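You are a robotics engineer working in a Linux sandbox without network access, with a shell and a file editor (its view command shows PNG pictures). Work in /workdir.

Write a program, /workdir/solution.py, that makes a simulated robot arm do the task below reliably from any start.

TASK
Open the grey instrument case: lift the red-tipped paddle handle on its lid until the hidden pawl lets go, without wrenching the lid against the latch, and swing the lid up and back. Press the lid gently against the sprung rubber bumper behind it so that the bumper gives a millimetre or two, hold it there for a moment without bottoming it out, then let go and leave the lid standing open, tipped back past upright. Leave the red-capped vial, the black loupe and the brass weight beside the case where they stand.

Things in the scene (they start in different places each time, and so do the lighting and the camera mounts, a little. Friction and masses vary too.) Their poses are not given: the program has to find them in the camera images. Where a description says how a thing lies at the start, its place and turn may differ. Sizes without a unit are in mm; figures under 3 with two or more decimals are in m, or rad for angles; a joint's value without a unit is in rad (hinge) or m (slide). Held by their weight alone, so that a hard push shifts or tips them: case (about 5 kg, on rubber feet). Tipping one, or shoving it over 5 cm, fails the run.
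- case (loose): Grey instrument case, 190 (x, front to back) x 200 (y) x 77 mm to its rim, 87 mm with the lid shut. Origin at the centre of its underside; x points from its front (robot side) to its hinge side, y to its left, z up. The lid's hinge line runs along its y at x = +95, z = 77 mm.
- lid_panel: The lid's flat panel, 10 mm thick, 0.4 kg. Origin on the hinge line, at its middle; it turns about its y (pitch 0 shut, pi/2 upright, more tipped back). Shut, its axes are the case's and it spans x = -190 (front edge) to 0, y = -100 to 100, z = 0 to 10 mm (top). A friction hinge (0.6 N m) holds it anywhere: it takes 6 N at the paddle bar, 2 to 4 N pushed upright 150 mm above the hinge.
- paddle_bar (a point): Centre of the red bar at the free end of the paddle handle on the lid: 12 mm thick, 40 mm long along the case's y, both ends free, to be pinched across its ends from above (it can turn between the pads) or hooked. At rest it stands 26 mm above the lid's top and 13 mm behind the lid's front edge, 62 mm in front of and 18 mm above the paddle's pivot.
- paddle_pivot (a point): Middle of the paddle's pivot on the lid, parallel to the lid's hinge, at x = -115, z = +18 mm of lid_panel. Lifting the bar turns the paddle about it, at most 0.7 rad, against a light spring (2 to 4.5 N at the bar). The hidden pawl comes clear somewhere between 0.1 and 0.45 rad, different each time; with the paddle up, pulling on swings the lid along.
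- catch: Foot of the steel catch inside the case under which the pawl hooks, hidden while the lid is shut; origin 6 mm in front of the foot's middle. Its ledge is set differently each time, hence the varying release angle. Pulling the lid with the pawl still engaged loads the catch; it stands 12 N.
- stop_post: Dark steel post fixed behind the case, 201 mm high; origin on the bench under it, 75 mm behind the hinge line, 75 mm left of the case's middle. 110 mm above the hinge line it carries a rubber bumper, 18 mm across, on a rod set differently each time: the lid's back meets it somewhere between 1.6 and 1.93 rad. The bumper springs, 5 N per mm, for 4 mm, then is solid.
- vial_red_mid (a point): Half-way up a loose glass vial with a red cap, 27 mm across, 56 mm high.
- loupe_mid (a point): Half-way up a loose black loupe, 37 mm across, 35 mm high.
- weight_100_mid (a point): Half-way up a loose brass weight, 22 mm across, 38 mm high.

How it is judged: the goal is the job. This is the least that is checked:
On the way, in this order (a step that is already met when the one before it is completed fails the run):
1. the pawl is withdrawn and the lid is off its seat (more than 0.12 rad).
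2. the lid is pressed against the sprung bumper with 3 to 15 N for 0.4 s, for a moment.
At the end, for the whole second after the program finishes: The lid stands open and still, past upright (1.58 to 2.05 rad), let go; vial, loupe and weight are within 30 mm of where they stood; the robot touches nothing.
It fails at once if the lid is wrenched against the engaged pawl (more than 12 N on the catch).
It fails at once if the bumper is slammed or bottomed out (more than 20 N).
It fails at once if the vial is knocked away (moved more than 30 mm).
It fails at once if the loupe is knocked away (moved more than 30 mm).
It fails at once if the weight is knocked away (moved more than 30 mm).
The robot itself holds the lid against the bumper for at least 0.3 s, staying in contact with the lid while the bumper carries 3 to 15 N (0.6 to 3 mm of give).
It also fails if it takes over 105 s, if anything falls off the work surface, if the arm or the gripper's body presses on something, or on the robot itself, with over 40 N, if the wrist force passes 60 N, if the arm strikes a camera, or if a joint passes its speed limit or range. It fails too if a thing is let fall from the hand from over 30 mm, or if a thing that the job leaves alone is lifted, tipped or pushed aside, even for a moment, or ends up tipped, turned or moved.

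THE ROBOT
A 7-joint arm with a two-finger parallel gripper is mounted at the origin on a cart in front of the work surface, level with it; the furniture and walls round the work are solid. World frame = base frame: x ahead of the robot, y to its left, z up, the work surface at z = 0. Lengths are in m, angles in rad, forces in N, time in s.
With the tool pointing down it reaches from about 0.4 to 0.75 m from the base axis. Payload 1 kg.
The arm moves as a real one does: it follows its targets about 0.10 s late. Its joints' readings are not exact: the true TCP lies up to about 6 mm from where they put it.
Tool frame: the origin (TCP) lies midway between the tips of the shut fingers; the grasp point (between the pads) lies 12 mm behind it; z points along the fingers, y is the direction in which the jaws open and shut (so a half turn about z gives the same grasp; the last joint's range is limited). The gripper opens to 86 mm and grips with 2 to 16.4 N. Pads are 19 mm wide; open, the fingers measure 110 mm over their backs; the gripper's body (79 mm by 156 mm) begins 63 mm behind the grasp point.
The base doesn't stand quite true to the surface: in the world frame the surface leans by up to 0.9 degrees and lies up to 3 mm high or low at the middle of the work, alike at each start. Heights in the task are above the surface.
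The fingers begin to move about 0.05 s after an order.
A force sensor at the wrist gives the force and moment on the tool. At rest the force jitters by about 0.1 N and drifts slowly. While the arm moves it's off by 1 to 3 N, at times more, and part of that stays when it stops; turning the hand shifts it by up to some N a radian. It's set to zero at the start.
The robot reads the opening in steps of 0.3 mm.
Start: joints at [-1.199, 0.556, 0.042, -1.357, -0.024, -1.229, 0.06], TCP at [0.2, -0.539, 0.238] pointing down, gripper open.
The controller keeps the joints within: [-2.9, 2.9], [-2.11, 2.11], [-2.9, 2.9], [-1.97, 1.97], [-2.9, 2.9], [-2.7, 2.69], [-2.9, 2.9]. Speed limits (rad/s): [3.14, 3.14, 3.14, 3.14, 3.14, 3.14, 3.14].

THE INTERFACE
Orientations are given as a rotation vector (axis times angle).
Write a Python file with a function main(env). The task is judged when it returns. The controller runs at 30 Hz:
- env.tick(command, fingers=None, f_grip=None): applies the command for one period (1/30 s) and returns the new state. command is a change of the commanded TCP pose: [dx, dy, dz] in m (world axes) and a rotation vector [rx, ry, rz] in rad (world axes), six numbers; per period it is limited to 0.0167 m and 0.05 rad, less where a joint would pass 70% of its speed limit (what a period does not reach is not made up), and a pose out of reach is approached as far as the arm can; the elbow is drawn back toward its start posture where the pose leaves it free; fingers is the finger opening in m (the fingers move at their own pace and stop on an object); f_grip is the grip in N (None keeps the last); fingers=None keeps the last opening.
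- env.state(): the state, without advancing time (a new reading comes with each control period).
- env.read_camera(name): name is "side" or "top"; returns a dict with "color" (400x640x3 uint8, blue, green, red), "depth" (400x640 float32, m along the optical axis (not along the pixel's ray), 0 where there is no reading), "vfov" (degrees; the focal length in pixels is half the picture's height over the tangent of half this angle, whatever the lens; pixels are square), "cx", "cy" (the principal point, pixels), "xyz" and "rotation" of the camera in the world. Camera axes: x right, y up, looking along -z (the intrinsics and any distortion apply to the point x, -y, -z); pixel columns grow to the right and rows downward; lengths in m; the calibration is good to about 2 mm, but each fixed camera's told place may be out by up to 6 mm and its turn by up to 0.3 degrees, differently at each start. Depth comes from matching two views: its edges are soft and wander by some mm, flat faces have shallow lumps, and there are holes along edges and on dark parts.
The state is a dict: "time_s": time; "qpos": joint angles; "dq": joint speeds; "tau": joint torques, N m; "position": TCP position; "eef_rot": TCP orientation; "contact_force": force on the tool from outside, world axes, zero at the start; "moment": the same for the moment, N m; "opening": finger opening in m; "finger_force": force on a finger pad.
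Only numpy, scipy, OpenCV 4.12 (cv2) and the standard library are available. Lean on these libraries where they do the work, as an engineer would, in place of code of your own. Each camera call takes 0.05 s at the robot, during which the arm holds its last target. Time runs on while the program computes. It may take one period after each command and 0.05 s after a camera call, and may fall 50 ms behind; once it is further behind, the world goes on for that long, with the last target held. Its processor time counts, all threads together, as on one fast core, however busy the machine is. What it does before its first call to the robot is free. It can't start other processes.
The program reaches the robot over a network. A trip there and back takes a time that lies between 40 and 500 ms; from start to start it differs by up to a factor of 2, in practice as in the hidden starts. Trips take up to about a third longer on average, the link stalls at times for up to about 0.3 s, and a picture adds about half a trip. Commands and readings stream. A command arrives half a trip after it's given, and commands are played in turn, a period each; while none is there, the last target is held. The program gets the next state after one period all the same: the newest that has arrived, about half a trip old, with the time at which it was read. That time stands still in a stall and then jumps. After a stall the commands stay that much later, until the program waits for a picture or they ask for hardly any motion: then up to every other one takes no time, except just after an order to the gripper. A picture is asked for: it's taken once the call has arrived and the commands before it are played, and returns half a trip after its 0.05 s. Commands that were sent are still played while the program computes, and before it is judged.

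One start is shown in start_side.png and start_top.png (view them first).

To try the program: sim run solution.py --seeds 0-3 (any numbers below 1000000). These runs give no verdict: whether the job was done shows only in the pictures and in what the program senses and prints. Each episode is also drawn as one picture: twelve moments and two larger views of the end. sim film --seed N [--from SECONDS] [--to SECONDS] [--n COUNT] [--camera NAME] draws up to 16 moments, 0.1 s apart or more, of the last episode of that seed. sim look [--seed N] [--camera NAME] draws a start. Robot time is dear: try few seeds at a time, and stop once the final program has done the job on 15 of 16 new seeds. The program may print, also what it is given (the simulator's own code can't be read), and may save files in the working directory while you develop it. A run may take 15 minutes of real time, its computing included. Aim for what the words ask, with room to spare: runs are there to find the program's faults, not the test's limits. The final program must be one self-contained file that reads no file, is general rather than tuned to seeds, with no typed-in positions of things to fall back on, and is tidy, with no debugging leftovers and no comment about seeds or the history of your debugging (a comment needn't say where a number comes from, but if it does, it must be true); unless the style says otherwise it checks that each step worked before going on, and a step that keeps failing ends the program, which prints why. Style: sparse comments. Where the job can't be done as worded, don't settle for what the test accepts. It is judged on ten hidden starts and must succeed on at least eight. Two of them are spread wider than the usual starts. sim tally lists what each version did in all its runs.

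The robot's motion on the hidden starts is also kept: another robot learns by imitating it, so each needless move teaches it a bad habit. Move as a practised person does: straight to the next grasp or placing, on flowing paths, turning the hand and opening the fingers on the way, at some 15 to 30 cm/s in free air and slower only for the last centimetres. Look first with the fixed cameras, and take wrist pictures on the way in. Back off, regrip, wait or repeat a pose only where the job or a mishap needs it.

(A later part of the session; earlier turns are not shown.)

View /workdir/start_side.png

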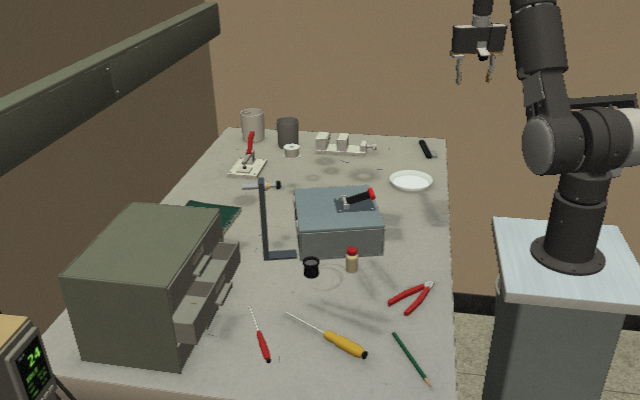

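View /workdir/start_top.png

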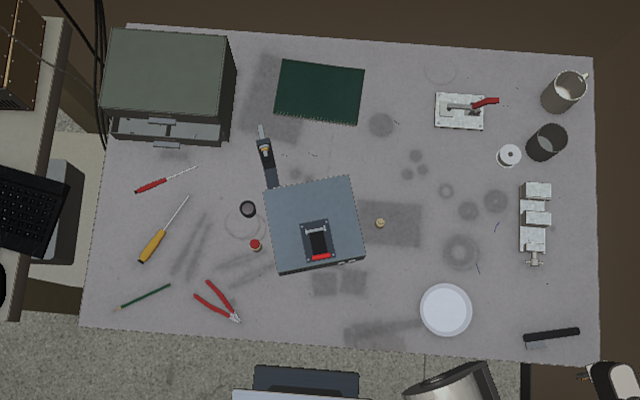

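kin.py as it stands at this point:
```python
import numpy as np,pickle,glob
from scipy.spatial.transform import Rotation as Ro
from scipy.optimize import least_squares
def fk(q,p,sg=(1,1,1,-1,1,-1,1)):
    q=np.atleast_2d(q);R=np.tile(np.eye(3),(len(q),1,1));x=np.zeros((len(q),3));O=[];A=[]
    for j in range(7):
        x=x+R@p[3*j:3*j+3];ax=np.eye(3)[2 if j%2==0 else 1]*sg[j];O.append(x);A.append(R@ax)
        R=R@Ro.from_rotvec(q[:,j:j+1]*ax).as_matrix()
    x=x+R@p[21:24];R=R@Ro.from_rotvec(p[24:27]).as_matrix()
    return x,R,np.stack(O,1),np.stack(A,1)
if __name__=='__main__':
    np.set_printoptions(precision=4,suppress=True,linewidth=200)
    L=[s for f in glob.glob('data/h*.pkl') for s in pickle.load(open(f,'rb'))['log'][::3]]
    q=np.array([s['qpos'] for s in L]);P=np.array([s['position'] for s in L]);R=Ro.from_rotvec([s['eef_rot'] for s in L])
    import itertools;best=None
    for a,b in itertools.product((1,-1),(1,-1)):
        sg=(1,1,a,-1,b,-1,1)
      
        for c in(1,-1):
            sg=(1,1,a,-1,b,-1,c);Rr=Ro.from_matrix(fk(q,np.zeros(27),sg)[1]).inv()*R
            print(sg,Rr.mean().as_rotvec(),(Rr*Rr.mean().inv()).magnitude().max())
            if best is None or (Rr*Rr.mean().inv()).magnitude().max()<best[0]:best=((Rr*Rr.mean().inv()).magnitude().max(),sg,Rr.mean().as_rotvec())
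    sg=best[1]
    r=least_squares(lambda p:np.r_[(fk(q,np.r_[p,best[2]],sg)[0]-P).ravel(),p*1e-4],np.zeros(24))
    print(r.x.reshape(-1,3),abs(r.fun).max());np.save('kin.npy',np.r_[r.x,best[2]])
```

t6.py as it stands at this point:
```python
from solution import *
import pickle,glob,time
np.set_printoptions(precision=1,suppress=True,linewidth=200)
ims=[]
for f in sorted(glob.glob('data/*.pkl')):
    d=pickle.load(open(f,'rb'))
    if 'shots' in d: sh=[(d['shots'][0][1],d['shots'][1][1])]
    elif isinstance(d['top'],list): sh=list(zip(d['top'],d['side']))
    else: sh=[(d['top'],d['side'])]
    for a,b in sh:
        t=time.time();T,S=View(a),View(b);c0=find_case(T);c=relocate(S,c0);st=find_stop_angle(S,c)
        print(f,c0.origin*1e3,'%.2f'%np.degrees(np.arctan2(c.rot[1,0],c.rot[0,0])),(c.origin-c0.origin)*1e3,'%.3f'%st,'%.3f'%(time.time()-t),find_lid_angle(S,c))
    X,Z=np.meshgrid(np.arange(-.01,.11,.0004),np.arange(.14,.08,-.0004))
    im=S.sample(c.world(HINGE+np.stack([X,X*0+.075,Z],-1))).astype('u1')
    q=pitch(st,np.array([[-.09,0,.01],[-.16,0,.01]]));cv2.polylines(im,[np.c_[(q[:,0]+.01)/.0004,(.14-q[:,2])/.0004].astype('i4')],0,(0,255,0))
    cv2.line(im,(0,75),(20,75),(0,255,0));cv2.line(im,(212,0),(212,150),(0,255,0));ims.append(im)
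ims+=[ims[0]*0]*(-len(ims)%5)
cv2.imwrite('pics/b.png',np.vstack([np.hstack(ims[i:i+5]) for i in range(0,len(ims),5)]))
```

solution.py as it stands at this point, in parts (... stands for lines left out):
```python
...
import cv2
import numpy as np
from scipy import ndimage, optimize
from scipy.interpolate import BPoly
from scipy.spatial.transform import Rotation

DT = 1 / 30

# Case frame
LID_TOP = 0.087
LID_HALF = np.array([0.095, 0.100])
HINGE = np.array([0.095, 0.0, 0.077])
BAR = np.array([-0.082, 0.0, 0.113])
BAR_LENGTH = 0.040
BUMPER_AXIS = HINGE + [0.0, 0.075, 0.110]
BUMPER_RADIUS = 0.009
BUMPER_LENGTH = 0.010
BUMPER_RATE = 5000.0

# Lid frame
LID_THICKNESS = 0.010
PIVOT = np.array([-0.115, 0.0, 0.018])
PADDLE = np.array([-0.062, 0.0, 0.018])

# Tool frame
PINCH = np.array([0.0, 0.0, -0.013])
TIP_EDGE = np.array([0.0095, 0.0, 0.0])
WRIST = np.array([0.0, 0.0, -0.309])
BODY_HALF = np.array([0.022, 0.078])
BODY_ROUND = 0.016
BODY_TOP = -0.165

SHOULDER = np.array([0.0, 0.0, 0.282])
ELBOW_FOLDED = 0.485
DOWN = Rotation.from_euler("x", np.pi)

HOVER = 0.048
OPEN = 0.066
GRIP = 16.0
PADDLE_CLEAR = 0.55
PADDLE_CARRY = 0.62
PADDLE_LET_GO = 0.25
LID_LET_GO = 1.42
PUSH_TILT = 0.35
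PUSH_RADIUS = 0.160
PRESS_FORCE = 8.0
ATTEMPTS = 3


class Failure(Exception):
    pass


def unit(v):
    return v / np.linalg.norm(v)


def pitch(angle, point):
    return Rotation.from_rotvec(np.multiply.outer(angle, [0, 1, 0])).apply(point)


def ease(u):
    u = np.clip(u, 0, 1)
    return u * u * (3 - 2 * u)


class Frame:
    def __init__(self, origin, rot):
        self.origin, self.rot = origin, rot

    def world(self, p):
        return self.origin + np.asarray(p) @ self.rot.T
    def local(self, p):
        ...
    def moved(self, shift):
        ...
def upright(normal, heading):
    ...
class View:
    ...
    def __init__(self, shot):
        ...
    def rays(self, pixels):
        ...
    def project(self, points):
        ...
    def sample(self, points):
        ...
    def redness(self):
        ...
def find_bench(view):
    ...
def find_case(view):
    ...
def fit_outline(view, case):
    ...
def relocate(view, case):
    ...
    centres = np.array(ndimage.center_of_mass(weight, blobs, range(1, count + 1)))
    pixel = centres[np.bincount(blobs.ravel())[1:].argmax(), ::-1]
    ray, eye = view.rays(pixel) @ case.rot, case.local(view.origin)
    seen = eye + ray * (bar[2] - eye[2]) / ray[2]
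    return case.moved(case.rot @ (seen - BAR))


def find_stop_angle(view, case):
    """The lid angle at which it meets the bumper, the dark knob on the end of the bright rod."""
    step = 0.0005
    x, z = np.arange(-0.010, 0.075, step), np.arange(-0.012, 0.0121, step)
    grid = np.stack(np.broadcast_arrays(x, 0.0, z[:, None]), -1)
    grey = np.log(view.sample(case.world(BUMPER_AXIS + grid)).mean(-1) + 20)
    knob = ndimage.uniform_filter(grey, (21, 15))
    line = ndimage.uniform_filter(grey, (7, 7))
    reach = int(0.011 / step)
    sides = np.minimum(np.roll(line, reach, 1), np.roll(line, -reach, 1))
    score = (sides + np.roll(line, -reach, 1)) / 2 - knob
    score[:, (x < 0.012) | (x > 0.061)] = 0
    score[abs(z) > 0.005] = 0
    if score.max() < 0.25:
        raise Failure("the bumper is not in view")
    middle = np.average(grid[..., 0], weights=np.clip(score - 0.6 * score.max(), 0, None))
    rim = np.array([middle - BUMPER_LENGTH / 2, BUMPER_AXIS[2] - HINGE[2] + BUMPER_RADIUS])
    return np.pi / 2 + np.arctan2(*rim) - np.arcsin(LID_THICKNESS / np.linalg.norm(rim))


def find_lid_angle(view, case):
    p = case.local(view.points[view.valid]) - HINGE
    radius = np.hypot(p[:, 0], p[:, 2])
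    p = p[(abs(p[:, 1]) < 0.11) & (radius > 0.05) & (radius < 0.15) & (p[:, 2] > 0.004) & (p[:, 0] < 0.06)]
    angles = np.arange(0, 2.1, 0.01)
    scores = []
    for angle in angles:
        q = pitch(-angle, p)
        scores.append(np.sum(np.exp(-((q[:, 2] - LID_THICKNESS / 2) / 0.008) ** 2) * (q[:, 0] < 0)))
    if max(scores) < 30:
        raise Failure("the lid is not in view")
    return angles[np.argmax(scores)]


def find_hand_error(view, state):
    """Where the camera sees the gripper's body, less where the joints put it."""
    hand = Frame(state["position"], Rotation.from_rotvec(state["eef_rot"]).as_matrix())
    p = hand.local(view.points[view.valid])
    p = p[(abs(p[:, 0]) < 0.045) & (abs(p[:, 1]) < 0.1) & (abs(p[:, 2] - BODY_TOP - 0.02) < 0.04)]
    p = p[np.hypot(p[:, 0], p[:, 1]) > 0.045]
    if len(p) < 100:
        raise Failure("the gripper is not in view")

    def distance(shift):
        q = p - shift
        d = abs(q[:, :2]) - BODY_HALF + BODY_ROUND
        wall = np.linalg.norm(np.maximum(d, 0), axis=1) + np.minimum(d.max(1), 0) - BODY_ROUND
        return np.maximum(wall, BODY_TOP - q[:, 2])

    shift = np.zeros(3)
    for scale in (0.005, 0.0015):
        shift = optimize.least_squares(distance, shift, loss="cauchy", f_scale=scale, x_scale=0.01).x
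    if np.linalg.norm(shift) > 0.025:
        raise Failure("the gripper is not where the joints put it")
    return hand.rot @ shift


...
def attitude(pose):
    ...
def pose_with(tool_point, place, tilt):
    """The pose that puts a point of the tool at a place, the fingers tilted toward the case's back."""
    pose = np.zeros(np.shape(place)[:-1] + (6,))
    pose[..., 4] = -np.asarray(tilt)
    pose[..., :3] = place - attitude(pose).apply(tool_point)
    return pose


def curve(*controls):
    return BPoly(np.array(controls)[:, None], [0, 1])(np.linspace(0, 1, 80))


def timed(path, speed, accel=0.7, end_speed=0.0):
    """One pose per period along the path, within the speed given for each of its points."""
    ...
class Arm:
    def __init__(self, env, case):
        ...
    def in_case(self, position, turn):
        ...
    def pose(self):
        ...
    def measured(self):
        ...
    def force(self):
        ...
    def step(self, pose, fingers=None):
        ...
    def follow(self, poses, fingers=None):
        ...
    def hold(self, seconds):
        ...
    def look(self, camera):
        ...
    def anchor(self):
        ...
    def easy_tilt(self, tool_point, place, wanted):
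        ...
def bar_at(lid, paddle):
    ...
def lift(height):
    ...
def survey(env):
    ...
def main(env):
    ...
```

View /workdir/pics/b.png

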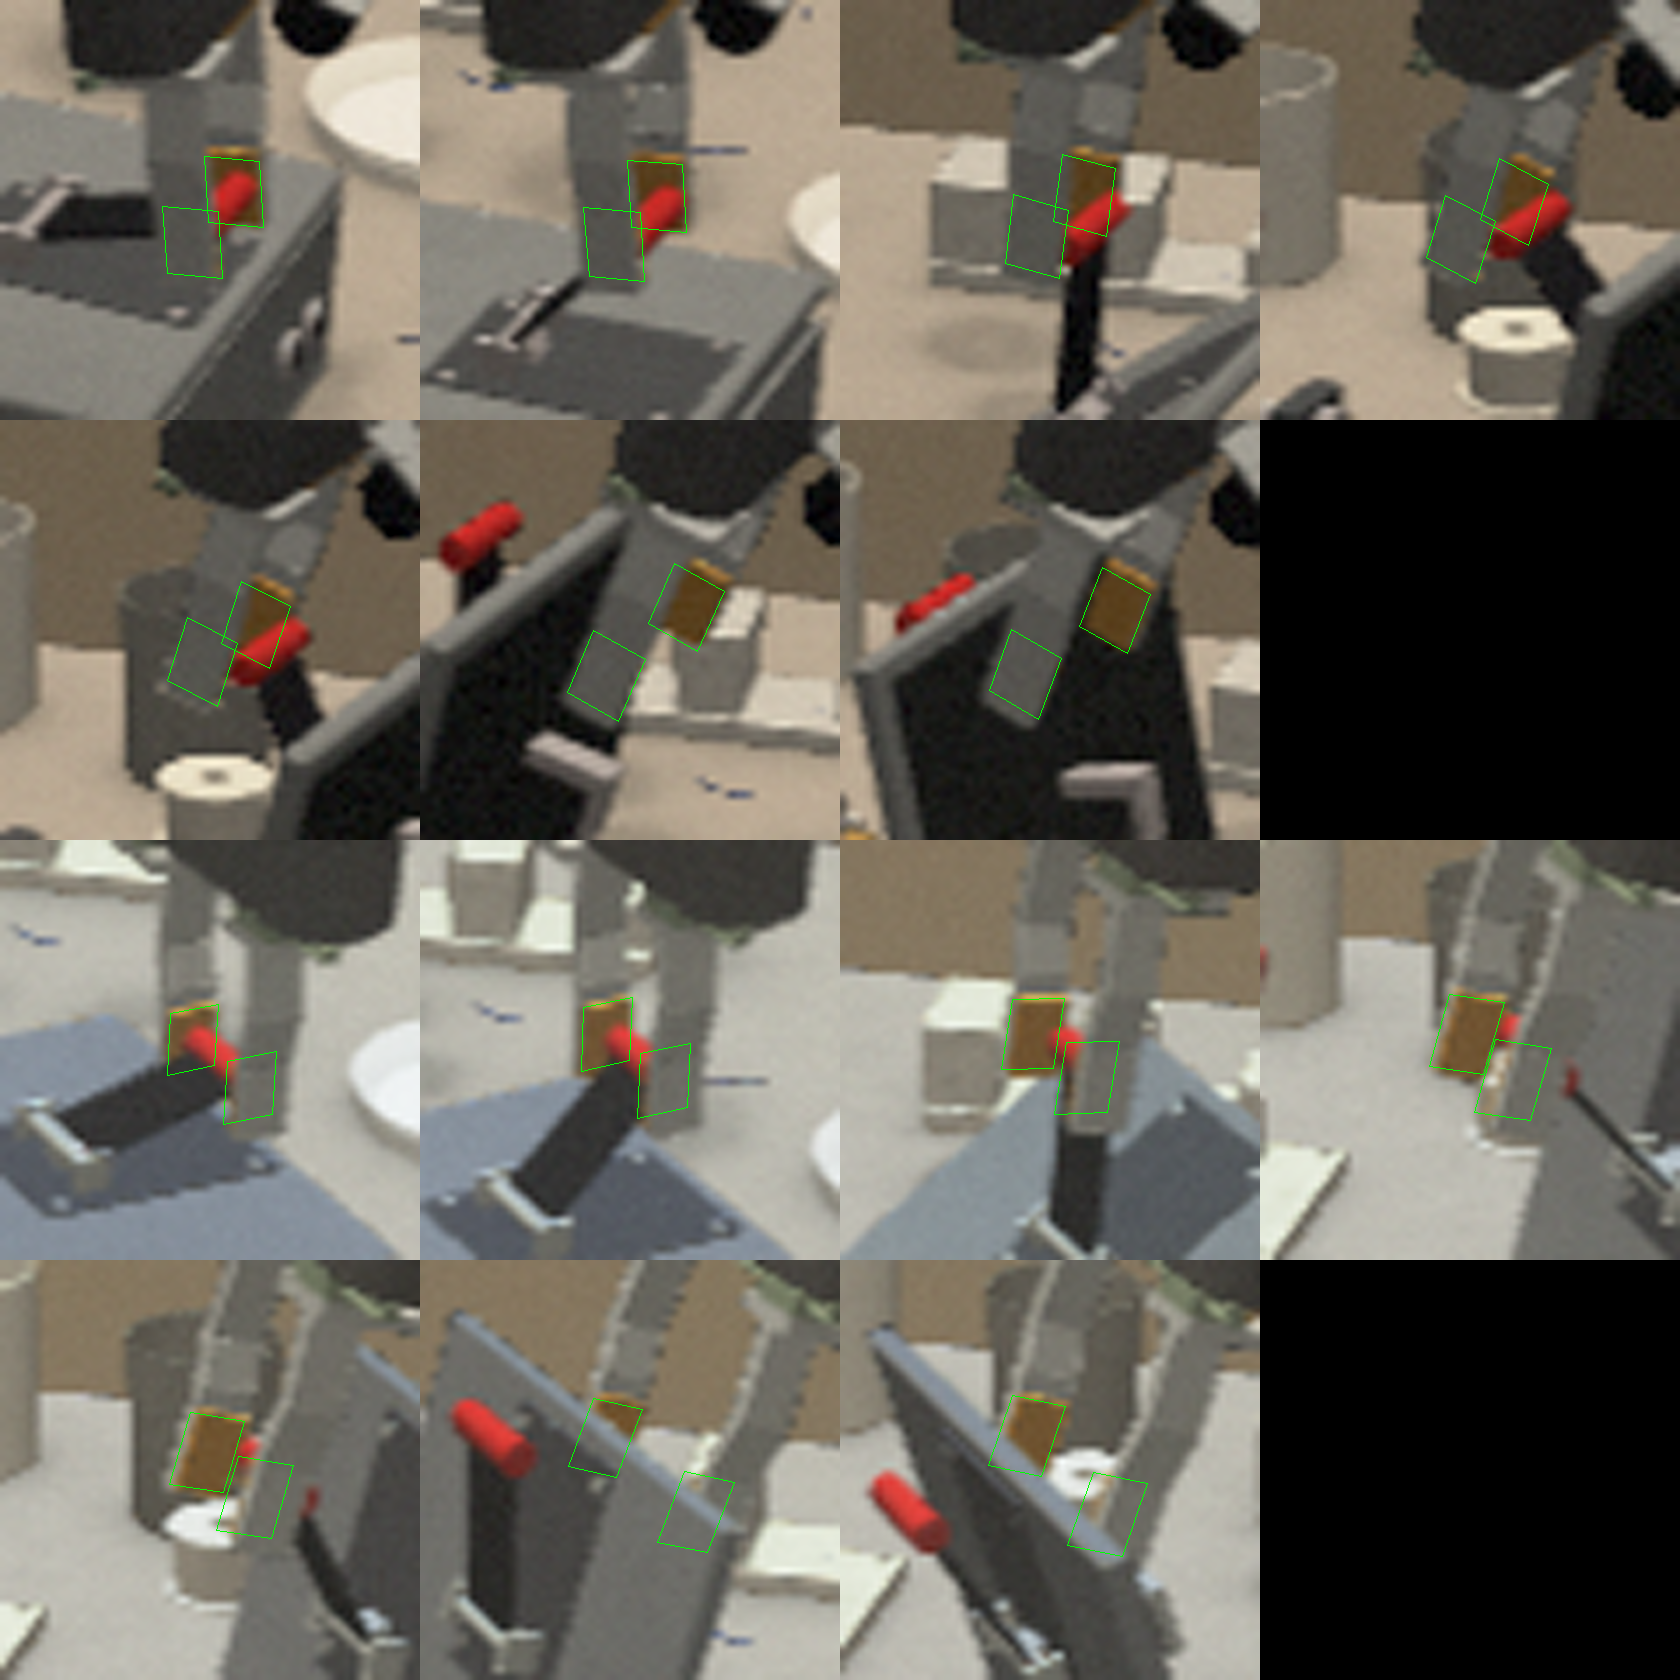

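```bash
cd /workdir; cat > t8.py <<'E'
from solution import *
import pickle,sys
np.set_printoptions(precision=2,suppress=True,linewidth=220)
d=pickle.load(open(sys.argv[1],'rb'));r=[]
c=relocate(View(d['shots'][1][1]),find_case(View(d['shots'][0][1])))
for k in (8,9,11):
    n,sh,s,i=d['shots'][k];v=View(sh)
    u,w=v.project(c.world(HINGE+[0,0,.07])).astype(int);K=7;im=cv2.resize(sh['color'][w-75:w+85,u-40:u+50],None,fx=K,fy=K,interpolation=2)
    for a in(1.735,1.807):
        P=c.world(HINGE+pitch(a,np.array([[0,.1,0],[-.19,.1,0],[-.19,-.1,0]])))
        cv2.polylines(im,[((v.project(P)-[u-40,w-75]+.5)*K).astype('i4')],False,(0,255,0))
    r.append(im)
cv2.imwrite('pics/b.png',np.hstack(r))
for s in d['log'][400:540:8]:print(s['qpos'],s['tau'],s['moment'],s['eef_rot'])
E
python3 t8.py data/r223900114.pkl
```

View /workdir/pics/b.png

```text
[ 0.07  0.47 -0.09 -1.61 -0.06 -0.72  0.24] [ -2.41 -16.45   3.5   15.14   0.36   1.17  -0.45] [-0.15  1.   -0.33] [ 3.03 -0.32  0.53]
[ 0.07  0.48 -0.09 -1.61 -0.05 -0.72  0.24] [ -2.7  -16.77   3.61  15.25   0.23   1.14  -0.42] [-0.04  1.01 -0.29] [ 3.03 -0.32  0.53]
[ 0.07  0.48 -0.09 -1.61 -0.05 -0.72  0.24] [ -2.71 -16.97   2.76  15.36   0.29   1.15  -0.4 ] [-0.03  1.02 -0.29] [ 3.03 -0.32  0.53]
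[ 0.07  0.48 -0.09 -1.6  -0.05 -0.72  0.24] [ -2.84 -17.25   2.58  15.44   0.32   1.18  -0.42] [ 0.03  1.03 -0.27] [ 3.03 -0.32  0.53]
[ 0.07  0.49 -0.09 -1.6  -0.05 -0.72  0.24] [ -2.98 -17.45   2.37  15.48   0.03   1.15  -0.4 ] [ 0.06  1.03 -0.25] [ 3.03 -0.32  0.53]
[ 0.06  0.49 -0.09 -1.59 -0.05 -0.72  0.24] [ -3.18 -17.3    2.32  15.54  -0.08   1.24  -0.4 ] [ 0.11  1.1  -0.26] [ 3.03 -0.32  0.53]
[ 0.06  0.49 -0.09 -1.59 -0.05 -0.73  0.24] [ -3.48 -16.8    2.26  15.72  -0.17   1.56  -0.5 ] [ 0.18  1.28 -0.29] [ 3.03 -0.32  0.53]
[ 0.06  0.5  -0.09 -1.58 -0.05 -0.73  0.24] [ -3.66 -16.1    2.29  15.85  -0.11   1.87  -0.49] [ 0.21  1.46 -0.33] [ 3.03 -0.32  0.53]
[ 0.06  0.5  -0.09 -1.58 -0.05 -0.73  0.24] [ -3.67 -16.26   2.32  15.84  -0.06   1.92  -0.51] [ 0.2   1.48 -0.35] [ 3.03 -0.32  0.53]
[ 0.06  0.5  -0.09 -1.57 -0.05 -0.73  0.23] [ -3.58 -16.4    2.34  15.9   -0.08   1.86  -0.49] [ 0.19  1.47 -0.34] [ 3.03 -0.32  0.53]
[ 0.06  0.5  -0.09 -1.57 -0.05 -0.73  0.23] [ -3.57 -16.5    2.34  15.93  -0.13   1.83  -0.5 ] [ 0.19  1.48 -0.33] [ 3.03 -0.32  0.53]
[ 0.06  0.51 -0.08 -1.57 -0.05 -0.73  0.23] [ -3.57 -16.55   2.41  15.95  -0.12   1.86  -0.53] [ 0.18  1.47 -0.34] [ 3.03 -0.32  0.53]
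[ 0.05  0.51 -0.08 -1.56 -0.05 -0.74  0.23] [ -3.51 -16.64   2.44  15.86  -0.15   1.86  -0.49] [ 0.16  1.48 -0.35] [ 3.03 -0.32  0.53]
[ 0.05  0.51 -0.08 -1.56 -0.05 -0.74  0.23] [ -3.44 -17.11   2.4   15.77  -0.24   1.83  -0.48] [ 0.14  1.47 -0.35] [ 3.03 -0.32  0.53]
[ 0.05  0.51 -0.08 -1.56 -0.05 -0.74  0.23] [ -3.43 -16.81   2.36  15.85  -0.26   1.8   -0.47] [ 0.15  1.49 -0.36] [ 3.03 -0.32  0.53]
[ 0.05  0.51 -0.08 -1.56 -0.05 -0.74  0.23] [ -3.39 -16.85   2.38  15.85  -0.28   1.78  -0.54] [ 0.15  1.48 -0.36] [ 3.03 -0.32  0.53]
[ 0.05  0.51 -0.08 -1.56 -0.05 -0.74  0.23] [ -3.36 -16.81   2.29  15.89  -0.18   1.81  -0.5 ] [ 0.15  1.48 -0.35] [ 3.03 -0.32  0.53]
[ 0.05  0.51 -0.08 -1.56 -0.05 -0.74  0.23] [ -0.04 -25.4    1.08  11.99  -0.12   2.37  -0.51] [ 0.15  1.48 -0.36] [ 3.03 -0.32  0.53]
```

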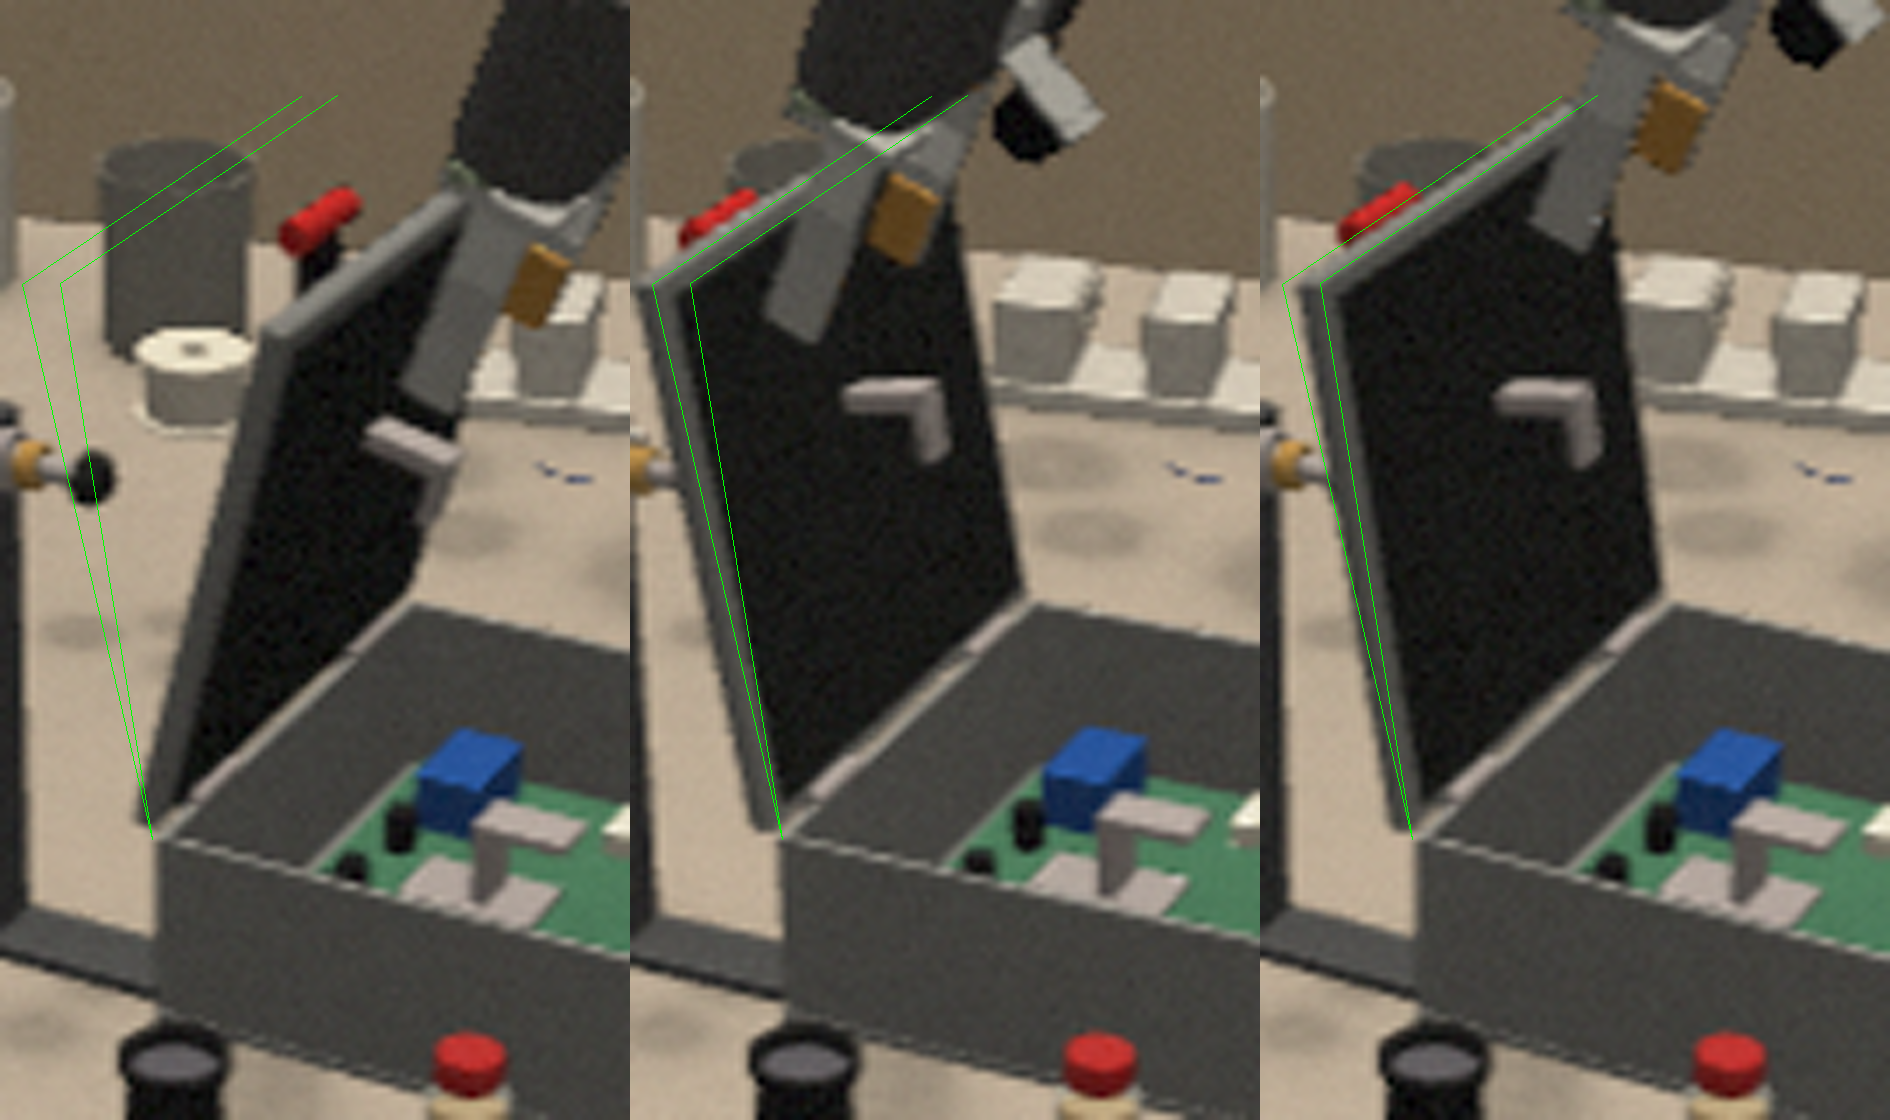

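```bash
cd /workdir; python3 -c "
from kin import *
x,R,_,_=fk([-1.199,0.556,0.042,-1.357,-0.024,-1.229,0.06],np.load('kin.npy'));print(x,R)"
python3 - <<'E'
s=open('solution.py').read()
a=s.index("# Case frame");b=s.index("class Failure")
s=s[:a]+'''# Case frame
LID_TOP = 0.087
LID_HALF = np.array([0.095, 0.100])
HINGE = np.array([0.095, 0.0, 0.077])
BAR = np.array([-0.082, 0.0, 0.113])
BAR_LENGTH = 0.040
BUMPER_AXIS = HINGE + [0.0, 0.075, 0.110]
BUMPER_RADIUS = 0.009
BUMPER_LENGTH = 0.010
BUMPER_LEVER = 0.115
BUMPER_RATE = 5000.0
STOP_RANGE = (1.60, 1.93)

# Lid frame
LID_THICKNESS = 0.010
LID_EDGE = np.array([-0.190, 0.0, 0.0])
LID_WEIGHT_MOMENT = 0.4 * 9.81 * 0.095
PIVOT = np.array([-0.115, 0.0, 0.018])
PADDLE = np.array([-0.062, 0.0, 0.018])

# Tool frame. The bar creeps across the pads as it turns, so it is taken deep and forward.
PINCH = np.array([0.0035, 0.0, -0.016])
CREEP_PER_RAD = np.array([-0.004, 0.0, 0.0025])
TIP_EDGE = np.array([0.0095, 0.0, 0.0])
WRIST = np.array([0.0, 0.0, -0.309])
BODY_HALF = np.array([0.022, 0.078])
BODY_ROUND = 0.016
BODY_TOP = -0.165

# Robot
FIRST_TARGET = np.array([0.200, -0.539, 0.238])
SHOULDER = np.array([0.0, 0.0, 0.282])
MIN_WRIST_REACH = 0.485
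DOWN = Rotation.from_euler("x", np.pi)

ATTEMPTS = 3
HOVER = 0.048
OPEN = 0.064
GRIP = 16.4
GRASP_TILT = 0.15
PADDLE_CLEAR = 0.55
PADDLE_CARRY = 0.63
PADDLE_LET_GO = 0.30
LID_LET_GO = 1.22
LID_PUSHABLE = 0.95
MAX_PULL = 14.0
SIDE_YIELD = 0.0006  # m/s per N

# The case rocks on its rear feet at about 6 N on the bumper; pushing high on the lid delays that.
PRESS_FORCE = 5.4
PUSH_RADIUS = 0.178
PUSH_TILT = 0.35
PRESS_RATE = 2000.0  # N on the bumper per m of fingertip travel
TOUCH_FORCE = 1.2
STOP_MARGIN = 0.035


'''+s[b:]
a=s.index("def find_stop_angle");b=s.index("def find_hand_error")
s=s[:a]+'''def find_stop_angle(view, case):
    """The lid angle at which it meets the bumper, the dark knob on the end of the bright rod."""
    step = 0.0005
    x, z = np.arange(-0.010, 0.075, step), np.arange(-0.012, 0.0121, step)
    grid = np.stack(np.broadcast_arrays(x, 0.0, z[:, None]), -1)
    grey = np.log(view.sample(case.world(BUMPER_AXIS + grid)).mean(-1) + 20)
    knob = ndimage.uniform_filter(grey, (21, 15))
    line = ndimage.uniform_filter(grey, (7, 7))
    ahead, rod = (np.roll(line, sign * round(0.011 / step), 1) for sign in (1, -1))
    score = (np.minimum(ahead, rod) + rod) / 2 - knob
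    score[:, (x < 0.012) | (x > 0.061)] = 0
    score[abs(z) > 0.005] = 0
    blobs, count = ndimage.label(score > max(0.25, 0.5 * score.max()))
    if count == 0:
        print("The bumper is not in view; it will be found by touch.")
        return STOP_RANGE[0]
    middle = x[0] + step * min(col for _, col in ndimage.center_of_mass(score, blobs, range(1, count + 1)))
    rim = np.array([middle - BUMPER_LENGTH / 2, BUMPER_AXIS[2] - HINGE[2] + BUMPER_RADIUS])
    angle = np.pi / 2 + np.arctan2(*rim) - np.arcsin(LID_THICKNESS / np.linalg.norm(rim))
    return np.clip(angle, *STOP_RANGE)


def find_lid_angle(view, case):
    p = case.local(view.points[view.valid]) - HINGE
    radius = np.hypot(p[:, 0], p[:, 2])
    p = p[(abs(p[:, 1]) < 0.11) & (radius > 0.05) & (radius < 0.17) & (p[:, 2] > 0.004) & (p[:, 0] < 0.06)]
    eye = case.local(view.origin) - HINGE
    angles = np.arange(0, 2.1, 0.01)
    scores = []
    for angle in angles:
        q = pitch(-angle, p)
        seen_face = LID_THICKNESS * (pitch(-angle, eye)[2] > 0)
        scores.append(np.sum(np.exp(-((q[:, 2] - seen_face) / 0.006) ** 2) * (q[:, 0] < 0)))
    if max(scores) < 20:
        raise Failure("the lid is not in view")
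    return angles[np.argmax(scores)]


'''+s[b:]
a=s.index("def curve(")
s=s[:a]+'''def offset(x=0.0, y=0.0, z=0.0):
    return np.array([x, y, z, 0, 0, 0])


def curve(*controls):
    return BPoly(np.array(controls)[:, None], [0, 1])(np.linspace(0, 1, 80))


def schedule(path, speed, accel=0.7, end_speed=0.0):
    """Per period, a pose along the path and its index there, within each point's speed limit."""
    steps = np.linalg.norm(np.diff(path, axis=0) * [1, 1, 1, 0.15, 0.15, 0.15], axis=1) + 1e-9
    s = np.r_[0, np.cumsum(steps)]
    cap = np.ones(len(s)) * speed
    cap[0], cap[-1] = 0, end_speed
    v = np.sqrt(np.min(cap ** 2 + 2 * accel * abs(s[:, None] - s), axis=1))
    t = np.r_[0, np.cumsum(2 * steps / (v[1:] + v[:-1]))]
    ticks = np.arange(-DT, t[-1] + (0 if end_speed else 3 * DT), DT)
    poses = np.column_stack([np.interp(ticks, t, column) for column in path.T])
    return ndimage.uniform_filter1d(poses, 5, axis=0, mode="nearest"), np.interp(ticks, t, range(len(t)))


class Arm:
    def __init__(self, env, case):
        self.env, self.case = env, case
        self.state = env.state()
        heading = Rotation.from_rotvec(self.state["eef_rot"]).apply([1, 0, 0])
        self.target = FIRST_TARGET
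        self.turn = Rotation.from_euler("z", np.arctan2(heading[1], heading[0])) * DOWN
        self.history = []

    @property
    def pose(self):
        local = Rotation.from_matrix(self.case.rot).inv() * self.turn * DOWN.inv()
        return np.r_[self.case.local(self.target), local.as_euler("ZYX")]

    @property
    def force(self):
        return self.state["contact_force"] @ self.case.rot

    def step(self, pose, fingers=None):
        target = self.case.world(pose[:3])
        turn = Rotation.from_matrix(self.case.rot) * attitude(pose)
        command = np.r_[target - self.target, (turn * self.turn.inv()).as_rotvec()]
        self.state = self.env.tick(command, fingers, GRIP)
        self.target, self.turn = target, turn
        self.history.append((target, self.state))

    def move(self, path, speed, fingers=None):
        for pose in schedule(path, speed)[0]:
            self.step(pose, fingers)

    def hold(self, seconds, fingers=None):
        for _ in range(round(seconds / DT)):
            self.step(self.pose, fingers)

    def look(self):
        shot = self.env.read_camera("side")
        self.state = self.env.state()
        return View(shot)

    def lag(self):
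        """Periods from a command to the reading that shows it, judged from the last second's motion."""
        sent = np.array([target for target, _ in self.history[-50:]])
        read = np.array([state["position"] for _, state in self.history[-30:]])
        return min(range(5, 20), key=lambda n: np.linalg.norm(sent[-30 - n:-n] - read, axis=1).mean())

    def easy_tilt(self, tool_point, place, wanted):
        """The nearest tilt to the wanted one that does not fold the elbow to its limit."""
        tilts = wanted - np.linspace(0, 0.5, 51)
        wrists = place + pitch(-tilts, DOWN.apply(WRIST - tool_point))
        roomy = np.linalg.norm(self.case.world(wrists) - SHOULDER, axis=1) > MIN_WRIST_REACH
        return tilts[roomy.argmax() if roomy.any() else -1]


# ---------------------------------------------------------------- the job

def bar_at(lid, paddle):
    return HINGE + pitch(lid, PIVOT + pitch(paddle, PADDLE))


def push_point(lid):
    return HINGE + pitch(lid, [-PUSH_RADIUS, 0, 0])


def survey(env):
    for attempt in range(ATTEMPTS):
        top, side = View(env.read_camera("top")), View(env.read_camera("side"))
        try:
            case = relocate(side, find_case(top))
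            return case, find_stop_angle(side, case)
        except Failure:
            if attempt == ATTEMPTS - 1:
                raise


def holds_bar(arm):
    return abs(arm.state["opening"] - BAR_LENGTH) < 0.004


def grasp_bar(arm, seen_case, lid):
    """Reach the bar, sighting the hand just above it to cancel the camera's and the arm's errors."""
    bar = bar_at(lid, 0.0)
    grasp = pose_with(PINCH, bar, arm.easy_tilt(PINCH, bar, GRASP_TILT))
    start, hover = arm.pose, grasp + offset(z=HOVER)
    distance = np.linalg.norm(hover[:3] - start[:3])
    bow = (start + hover) / 2
    bow[:3] += 0.1 * distance * unit(arm.case.world(bow[:3]) * [1, 1, 0]) @ arm.case.rot
    bow[2] = max(start[2], hover[2])
    arm.move(curve(start, bow, hover + offset(z=0.1 * distance), hover), 0.30, OPEN)
    arm.hold(0.1)
    view = arm.look()
    arm.case = seen_case.moved(-find_hand_error(view, arm.state))

    poses, _ = schedule(curve(arm.pose, grasp + offset(z=0.025), grasp), 0.12, 0.5)
    for k, pose in enumerate(poses):
        arm.step(pose, 0.0 if k >= len(poses) - 3 else None)
    for _ in range(45):
        if arm.state["finger_force"] > 0.7 * GRIP and arm.state["opening"] < BAR_LENGTH + 0.004:
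            break
        arm.step(grasp)
    if not holds_bar(arm):
        raise Failure("the fingers did not close on the bar")


def swing_lid(arm, lid):
    """Turn the paddle past the pawl's release and carry on round the hinge.

    Returns the path that lowers the paddle again."""
    tilt = -arm.pose[4]

    def carrying(lids, paddles):
        turned = np.maximum.accumulate(paddles) + lids - lid
        return pose_with(PINCH + np.outer(turned, CREEP_PER_RAD), bar_at(lids, paddles), tilt)

    u = np.linspace(0, 1, 60)
    lids = lid + np.r_[0 * u, u[1:]] * (LID_LET_GO - lid)
    paddles = np.r_[u * PADDLE_CLEAR, PADDLE_CARRY - (PADDLE_CARRY - PADDLE_CLEAR) * np.exp(-12 * u[1:])]
    poses, _ = schedule(carrying(lids, paddles), np.interp(lids - lid, [0, 0.3], [0.07, 0.17]), 0.45)
    side, strained = 0.0, 0
    for pose in poses[:-2]:
        side += SIDE_YIELD * arm.force[1] * DT
        arm.step(pose + offset(y=side))
        strained = strained + 1 if np.linalg.norm(arm.force) > MAX_PULL else 0
        if strained > 2:
            raise Failure("the lid resists the pull")
        if not holds_bar(arm):
            raise Failure("the bar slipped from the fingers")
    lowering = carrying(np.full(30, LID_LET_GO), np.linspace(PADDLE_CARRY, PADDLE_LET_GO, 30))
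    return lowering + offset(y=side)


def open_lid(arm, seen_case):
    """Returns the lid's angle and the path on which the hand is to leave the bar."""
    lid = 0.0
    for attempt in range(ATTEMPTS):
        try:
            grasp_bar(arm, seen_case, lid)
            return LID_LET_GO, swing_lid(arm, lid)
        except Failure as mishap:
            print(f"Letting go: {mishap}.")
            arm.hold(0.4, OPEN)
            arm.move(curve(arm.pose, arm.pose + offset(z=0.06)), 0.15)
            if attempt == ATTEMPTS - 1:
                raise
            lid = find_lid_angle(arm.look(), seen_case)
            if lid > LID_PUSHABLE:
                return lid, arm.pose[None]
    

def push_path(arm, lead_in, lid, end):
    """From the bar over the lid's edge to its inner face, and round the hinge to the angle `end`."""
    lids = np.linspace(min(lid, end) - 0.13, end, 60)
    first, last = (arm.easy_tilt(TIP_EDGE, p, PUSH_TILT) for p in
                   (push_point(lids[0]) - [0.02, 0, 0], push_point(end)))
    arc = pose_with(TIP_EDGE, push_point(lids), np.linspace(first, last, len(lids)))
    start, entry = lead_in[-1], arc[0]
    edge = HINGE + pitch(lid, LID_EDGE)
    rise, crest = start + offset(x=-0.006), entry + offset(x=-0.030)
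    rise[2] = crest[2] = edge[2] + 0.055
    over = curve(start, start + offset(x=-0.008, z=0.008), rise, crest,
                 entry - 0.025 * unit(arc[1] - arc[0]), entry)
    speeds = np.r_[np.full(len(lead_in), 0.08), np.full(len(over), 0.20),
                   np.clip((end - lids) * PUSH_RADIUS / 0.12, 0.012, 0.09)]
    return np.vstack([lead_in, over, arc]), speeds


def hinge_reading(arm, state):
    """The lid's angle at the fingertips, and their push as an equal force at the bumper."""
    tip = state["position"] + Rotation.from_rotvec(state["eef_rot"]).apply(TIP_EDGE)
    x, _, z = arm.case.local(tip) - HINGE
    fx, _, fz = -state["contact_force"] @ arm.case.rot
    angle = np.arctan2(z, -x)
    return angle, (z * fx - x * fz - LID_WEIGHT_MOMENT * np.cos(angle)) / BUMPER_LEVER


def press_lid(arm, lead_in, lid, stop):
    """Push the lid back to just short of the bumper, ease it in by force, and hold it there."""
    angle = stop - STOP_MARGIN
    path, speeds = push_path(arm, lead_in, lid, angle)
    for pose, index in zip(*schedule(path, speeds, 0.7, 0.012)):
        arm.step(pose, OPEN if index >= len(lead_in) - 1 else None)

    tilt, lag = -arm.pose[4], arm.lag()
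    top_speed = 0.65 * PRESS_FORCE / PRESS_RATE / (lag * DT)
    pushes = [hinge_reading(arm, state)[1] for _, state in arm.history[-20:]]
    sent = [angle] * lag
    friction = touched = None
    while True:
        reached, push = hinge_reading(arm, arm.state)
        pushes.append(push)
        if touched is None:
            friction = np.median(pushes[-24:-5])
        load = np.mean(pushes[-3:]) - friction
        if load < TOUCH_FORCE:
            touched = None
        elif touched is None:
            touched = reached
        speed = top_speed
        if touched is not None:
            overrun = (reached - touched) * PUSH_RADIUS * PRESS_RATE > 1.1 * PRESS_FORCE
            if load > PRESS_FORCE - 0.3 or overrun:
                break
            on_the_way = (angle - sent[-lag]) * PUSH_RADIUS * PRESS_RATE
            speed = np.clip((PRESS_FORCE - load - on_the_way) / PRESS_RATE / 0.15, 0, top_speed)
        if reached > STOP_RANGE[1] + 0.1 or len(sent) * DT > 30:
            raise Failure("the lid never met the bumper")
        if arm.state["time_s"] > arm.history[-3][1]["time_s"]:
            angle += speed * DT / PUSH_RADIUS
        sent.append(angle)
        arm.step(pose_with(TIP_EDGE, push_point(angle), tilt))

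    arm.hold(0.7)
    load = np.median([hinge_reading(arm, state)[1] for _, state in arm.history[-10:]]) - friction
    print(f"Pressed with {load:.1f} N, {1000 * load / BUMPER_RATE:.1f} mm of give; "
          f"bumper seen at {stop:.3f} rad, felt at {touched:.3f} rad.")
    if not 3.0 < load < 15.0:
        raise Failure("the bumper did not carry the intended force")


def withdraw(arm):
    pose = arm.pose
    arm.move(curve(pose, pose + offset(x=-0.025), pose + offset(x=-0.045, z=0.035)), 0.15)


def main(env):
    try:
        case, stop = survey(env)
        arm = Arm(env, case)
        lid, lead_in = open_lid(arm, case)
        try:
            press_lid(arm, lead_in, lid, stop)
        finally:
            withdraw(arm)
        lid = find_lid_angle(arm.look(), case)
        if lid < np.pi / 2:
            raise Failure(f"the lid appears to stand at only {lid:.2f} rad")
        print(f"The lid stands open at about {lid:.2f} rad.")
    except Failure as reason:
        print(f"Stopped: {reason}.")
'''
s=s.replace('''def ease(u):
    u = np.clip(u, 0, 1)
    return u * u * (3 - 2 * u)


''','').replace("arm.pose[None]\n    \n","arm.pose[None]\n\n")
open('solution.py','w').write(s)
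E
cat > t9.py <<'E'
from solution import *
import pickle
class E:
    def state(s):return dict(eef_rot=np.array([np.pi,0,0]))
ims=[]
for cx in(.46,.5,.58):
    arm=Arm(E(),Frame(np.array([cx,0,0]),np.eye(3)))
    t=arm.easy_tilt(PINCH,BAR,GRASP_TILT)
    lead=pose_with(PINCH+1.85*CREEP_PER_RAD,bar_at(np.full(30,LID_LET_GO),np.linspace(.63,.3,30)),t)
    path,sp=push_path(arm,lead,LID_LET_GO,1.75);ps,ix=schedule(path,sp,.7,.012);print(t,-path[110,4],-path[-1,4],len(ps))
    im=np.full((600,600,3),255,'u1');px=lambda P:np.c_[400+(P-HINGE)[:,0]*2500,720-(P-HINGE)[:,2]*2500].astype('i4')
    for a in(1.13,1.22,1.31): cv2.polylines(im,[px(HINGE+pitch(a,np.array([[0,0,0],[-.19,0,0],[-.19,0,.01],[0,0,.01]])))],1,(0,0,255))
    for p in ps[::2]:
        cv2.polylines(im,[px(p[:3]+attitude(p).apply(np.array([[-.0095,0,-.03],[-.0095,0,0],[.0095,0,0],[.0095,0,-.03]])))],0,(90,90,0))
    ims.append(im)
cv2.imwrite('pics/c.png',np.hstack(ims))
for f in('data/r223900114.pkl','data/r223898931.pkl','data/r223838987.pkl','data/r223838644.pkl'):
    d=pickle.load(open(f,'rb'));c=relocate(View(d['shots'][1][1]),find_case(View(d['shots'][0][1])))
    print([round(float(find_lid_angle(View(s[1]),c)),2) for s in d['shots'] if s[0]=='side'])
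E
python3 t9.py; python3 t6.py | awk '{print $(NF-2),$NF}' | tr '\n' ';'
```

View /workdir/pics/c.png

```text
[[ 0.19981716 -0.53923233  0.23836855]] [[[ 3.48077690e-01 -9.37465614e-01 -3.80782567e-04]
  [-9.37465685e-01 -3.48077615e-01 -2.50440207e-04]
  [ 1.02237194e-04  4.44143239e-04 -9.99999896e-01]]]
-0.35 0.09999999999999998 0.35 87
-0.20000000000000004 0.21999999999999997 0.35 85
0.07999999999999999 0.35 0.35 84
[0.01, 0.01, 0.02, 0.06, 0.66, 1.3, 1.3, 1.3, 1.77, 1.7]
[0.0, 0.0, 0.0, 0.03, 0.63, 1.3, 1.3, 1.29, 1.9, 1.89]
[0.01, 0.01, 1.3]
[0.0, 0.0, 1.31]
1.839 0.0;1.847 0.0;1.794 0.0;1.797 0.0;1.849 0.0;1.851 0.0;1.725 0.0;1.726 0.0;1.735 0.01;1.730 0.0;1.718 0.01;1.716 0.01;1.711 0.0;1.713 0.0;1.727 0.01;1.730 0.01;1.779 0.0;1.782 0.0;1.847 0.0;1.735 0.01;1.847 0.0;1.735 0.01;
```

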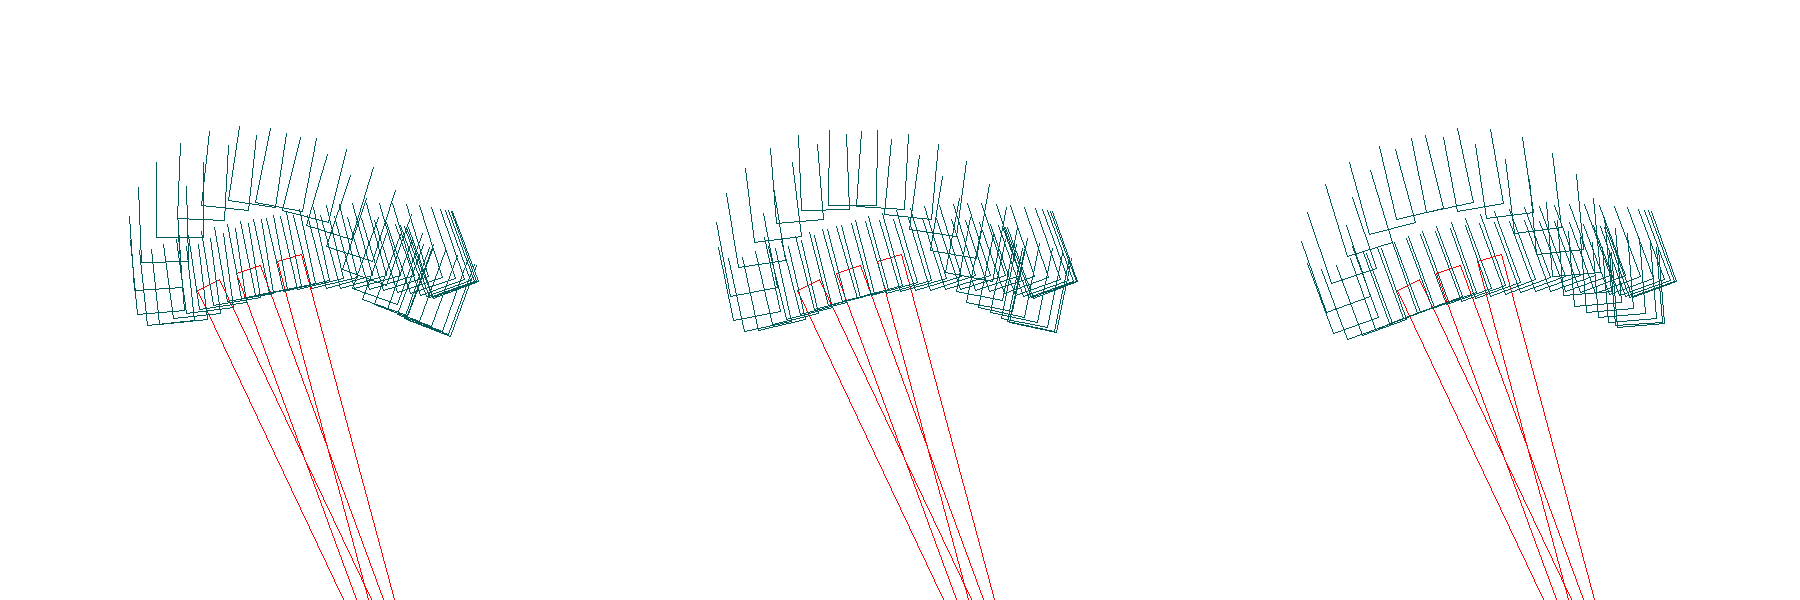

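```bash
cd /workdir; sed -e 's/^    lowering = carrying/    arm.hold(.3);arm.look()\n&/' -e 's/^    arm.hold(0.7)/&;arm.look()/' solution.py | cat - rec.py > dev.py; sim run dev.py --seeds 3,9,10,11 | tee out.txt
```

```text
seed 3: ran (16.78 s, 0.11 s of it while the program computed)
  peaks (forces smoothed over 0.04 s; joint_speed as a share of its limit): {'wrist_N': 8.1, 'joint_speed': 0.4}
  printed:
    Pressed with 5.4 N, 1.1 mm of give; bumper seen at 1.735 rad, felt at 1.737 rad.
    The lid stands open at about 1.71 rad.
    data/r224166188.pkl
seed 9: ran (15.98 s, 0.17 s of it while the program computed)
  peaks (forces smoothed over 0.04 s; joint_speed as a share of its limit): {'wrist_N': 8.97, 'joint_speed': 0.29}
  printed:
    Pressed with 6.0 N, 1.2 mm of give; bumper seen at 1.847 rad, felt at 1.869 rad.
    The lid stands open at about 1.89 rad.
    data/r224166841.pkl
seed 10: ran (15.09 s, 0.12 s of it while the program computed)
  peaks (forces smoothed over 0.04 s; joint_speed as a share of its limit): {'wrist_N': 9.1, 'joint_speed': 0.4}
  printed:
    Pressed with 5.6 N, 1.1 mm of give; bumper seen at 1.651 rad, felt at 1.663 rad.
    The lid stands open at about 1.65 rad.
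    data/r224165797.pkl
seed 11: ran (15.38 s, 0.17 s of it while the program computed)
  peaks (forces smoothed over 0.04 s; joint_speed as a share of its limit): {'wrist_N': 9.42, 'joint_speed': 0.38}
  printed:
    Pressed with 5.9 N, 1.2 mm of give; bumper seen at 1.847 rad, felt at 1.860 rad.
    The lid stands open at about 1.86 rad.
    data/r224166851.pkl
seed 3 drawn, picture: /workdir/pics/film_20_3.png
seed 9 drawn, picture: /workdir/pics/film_20_9.png
seed 10 drawn, picture: /workdir/pics/film_20_10.png
seed 11 drawn, picture: /workdir/pics/film_20_11.png
4 run
```

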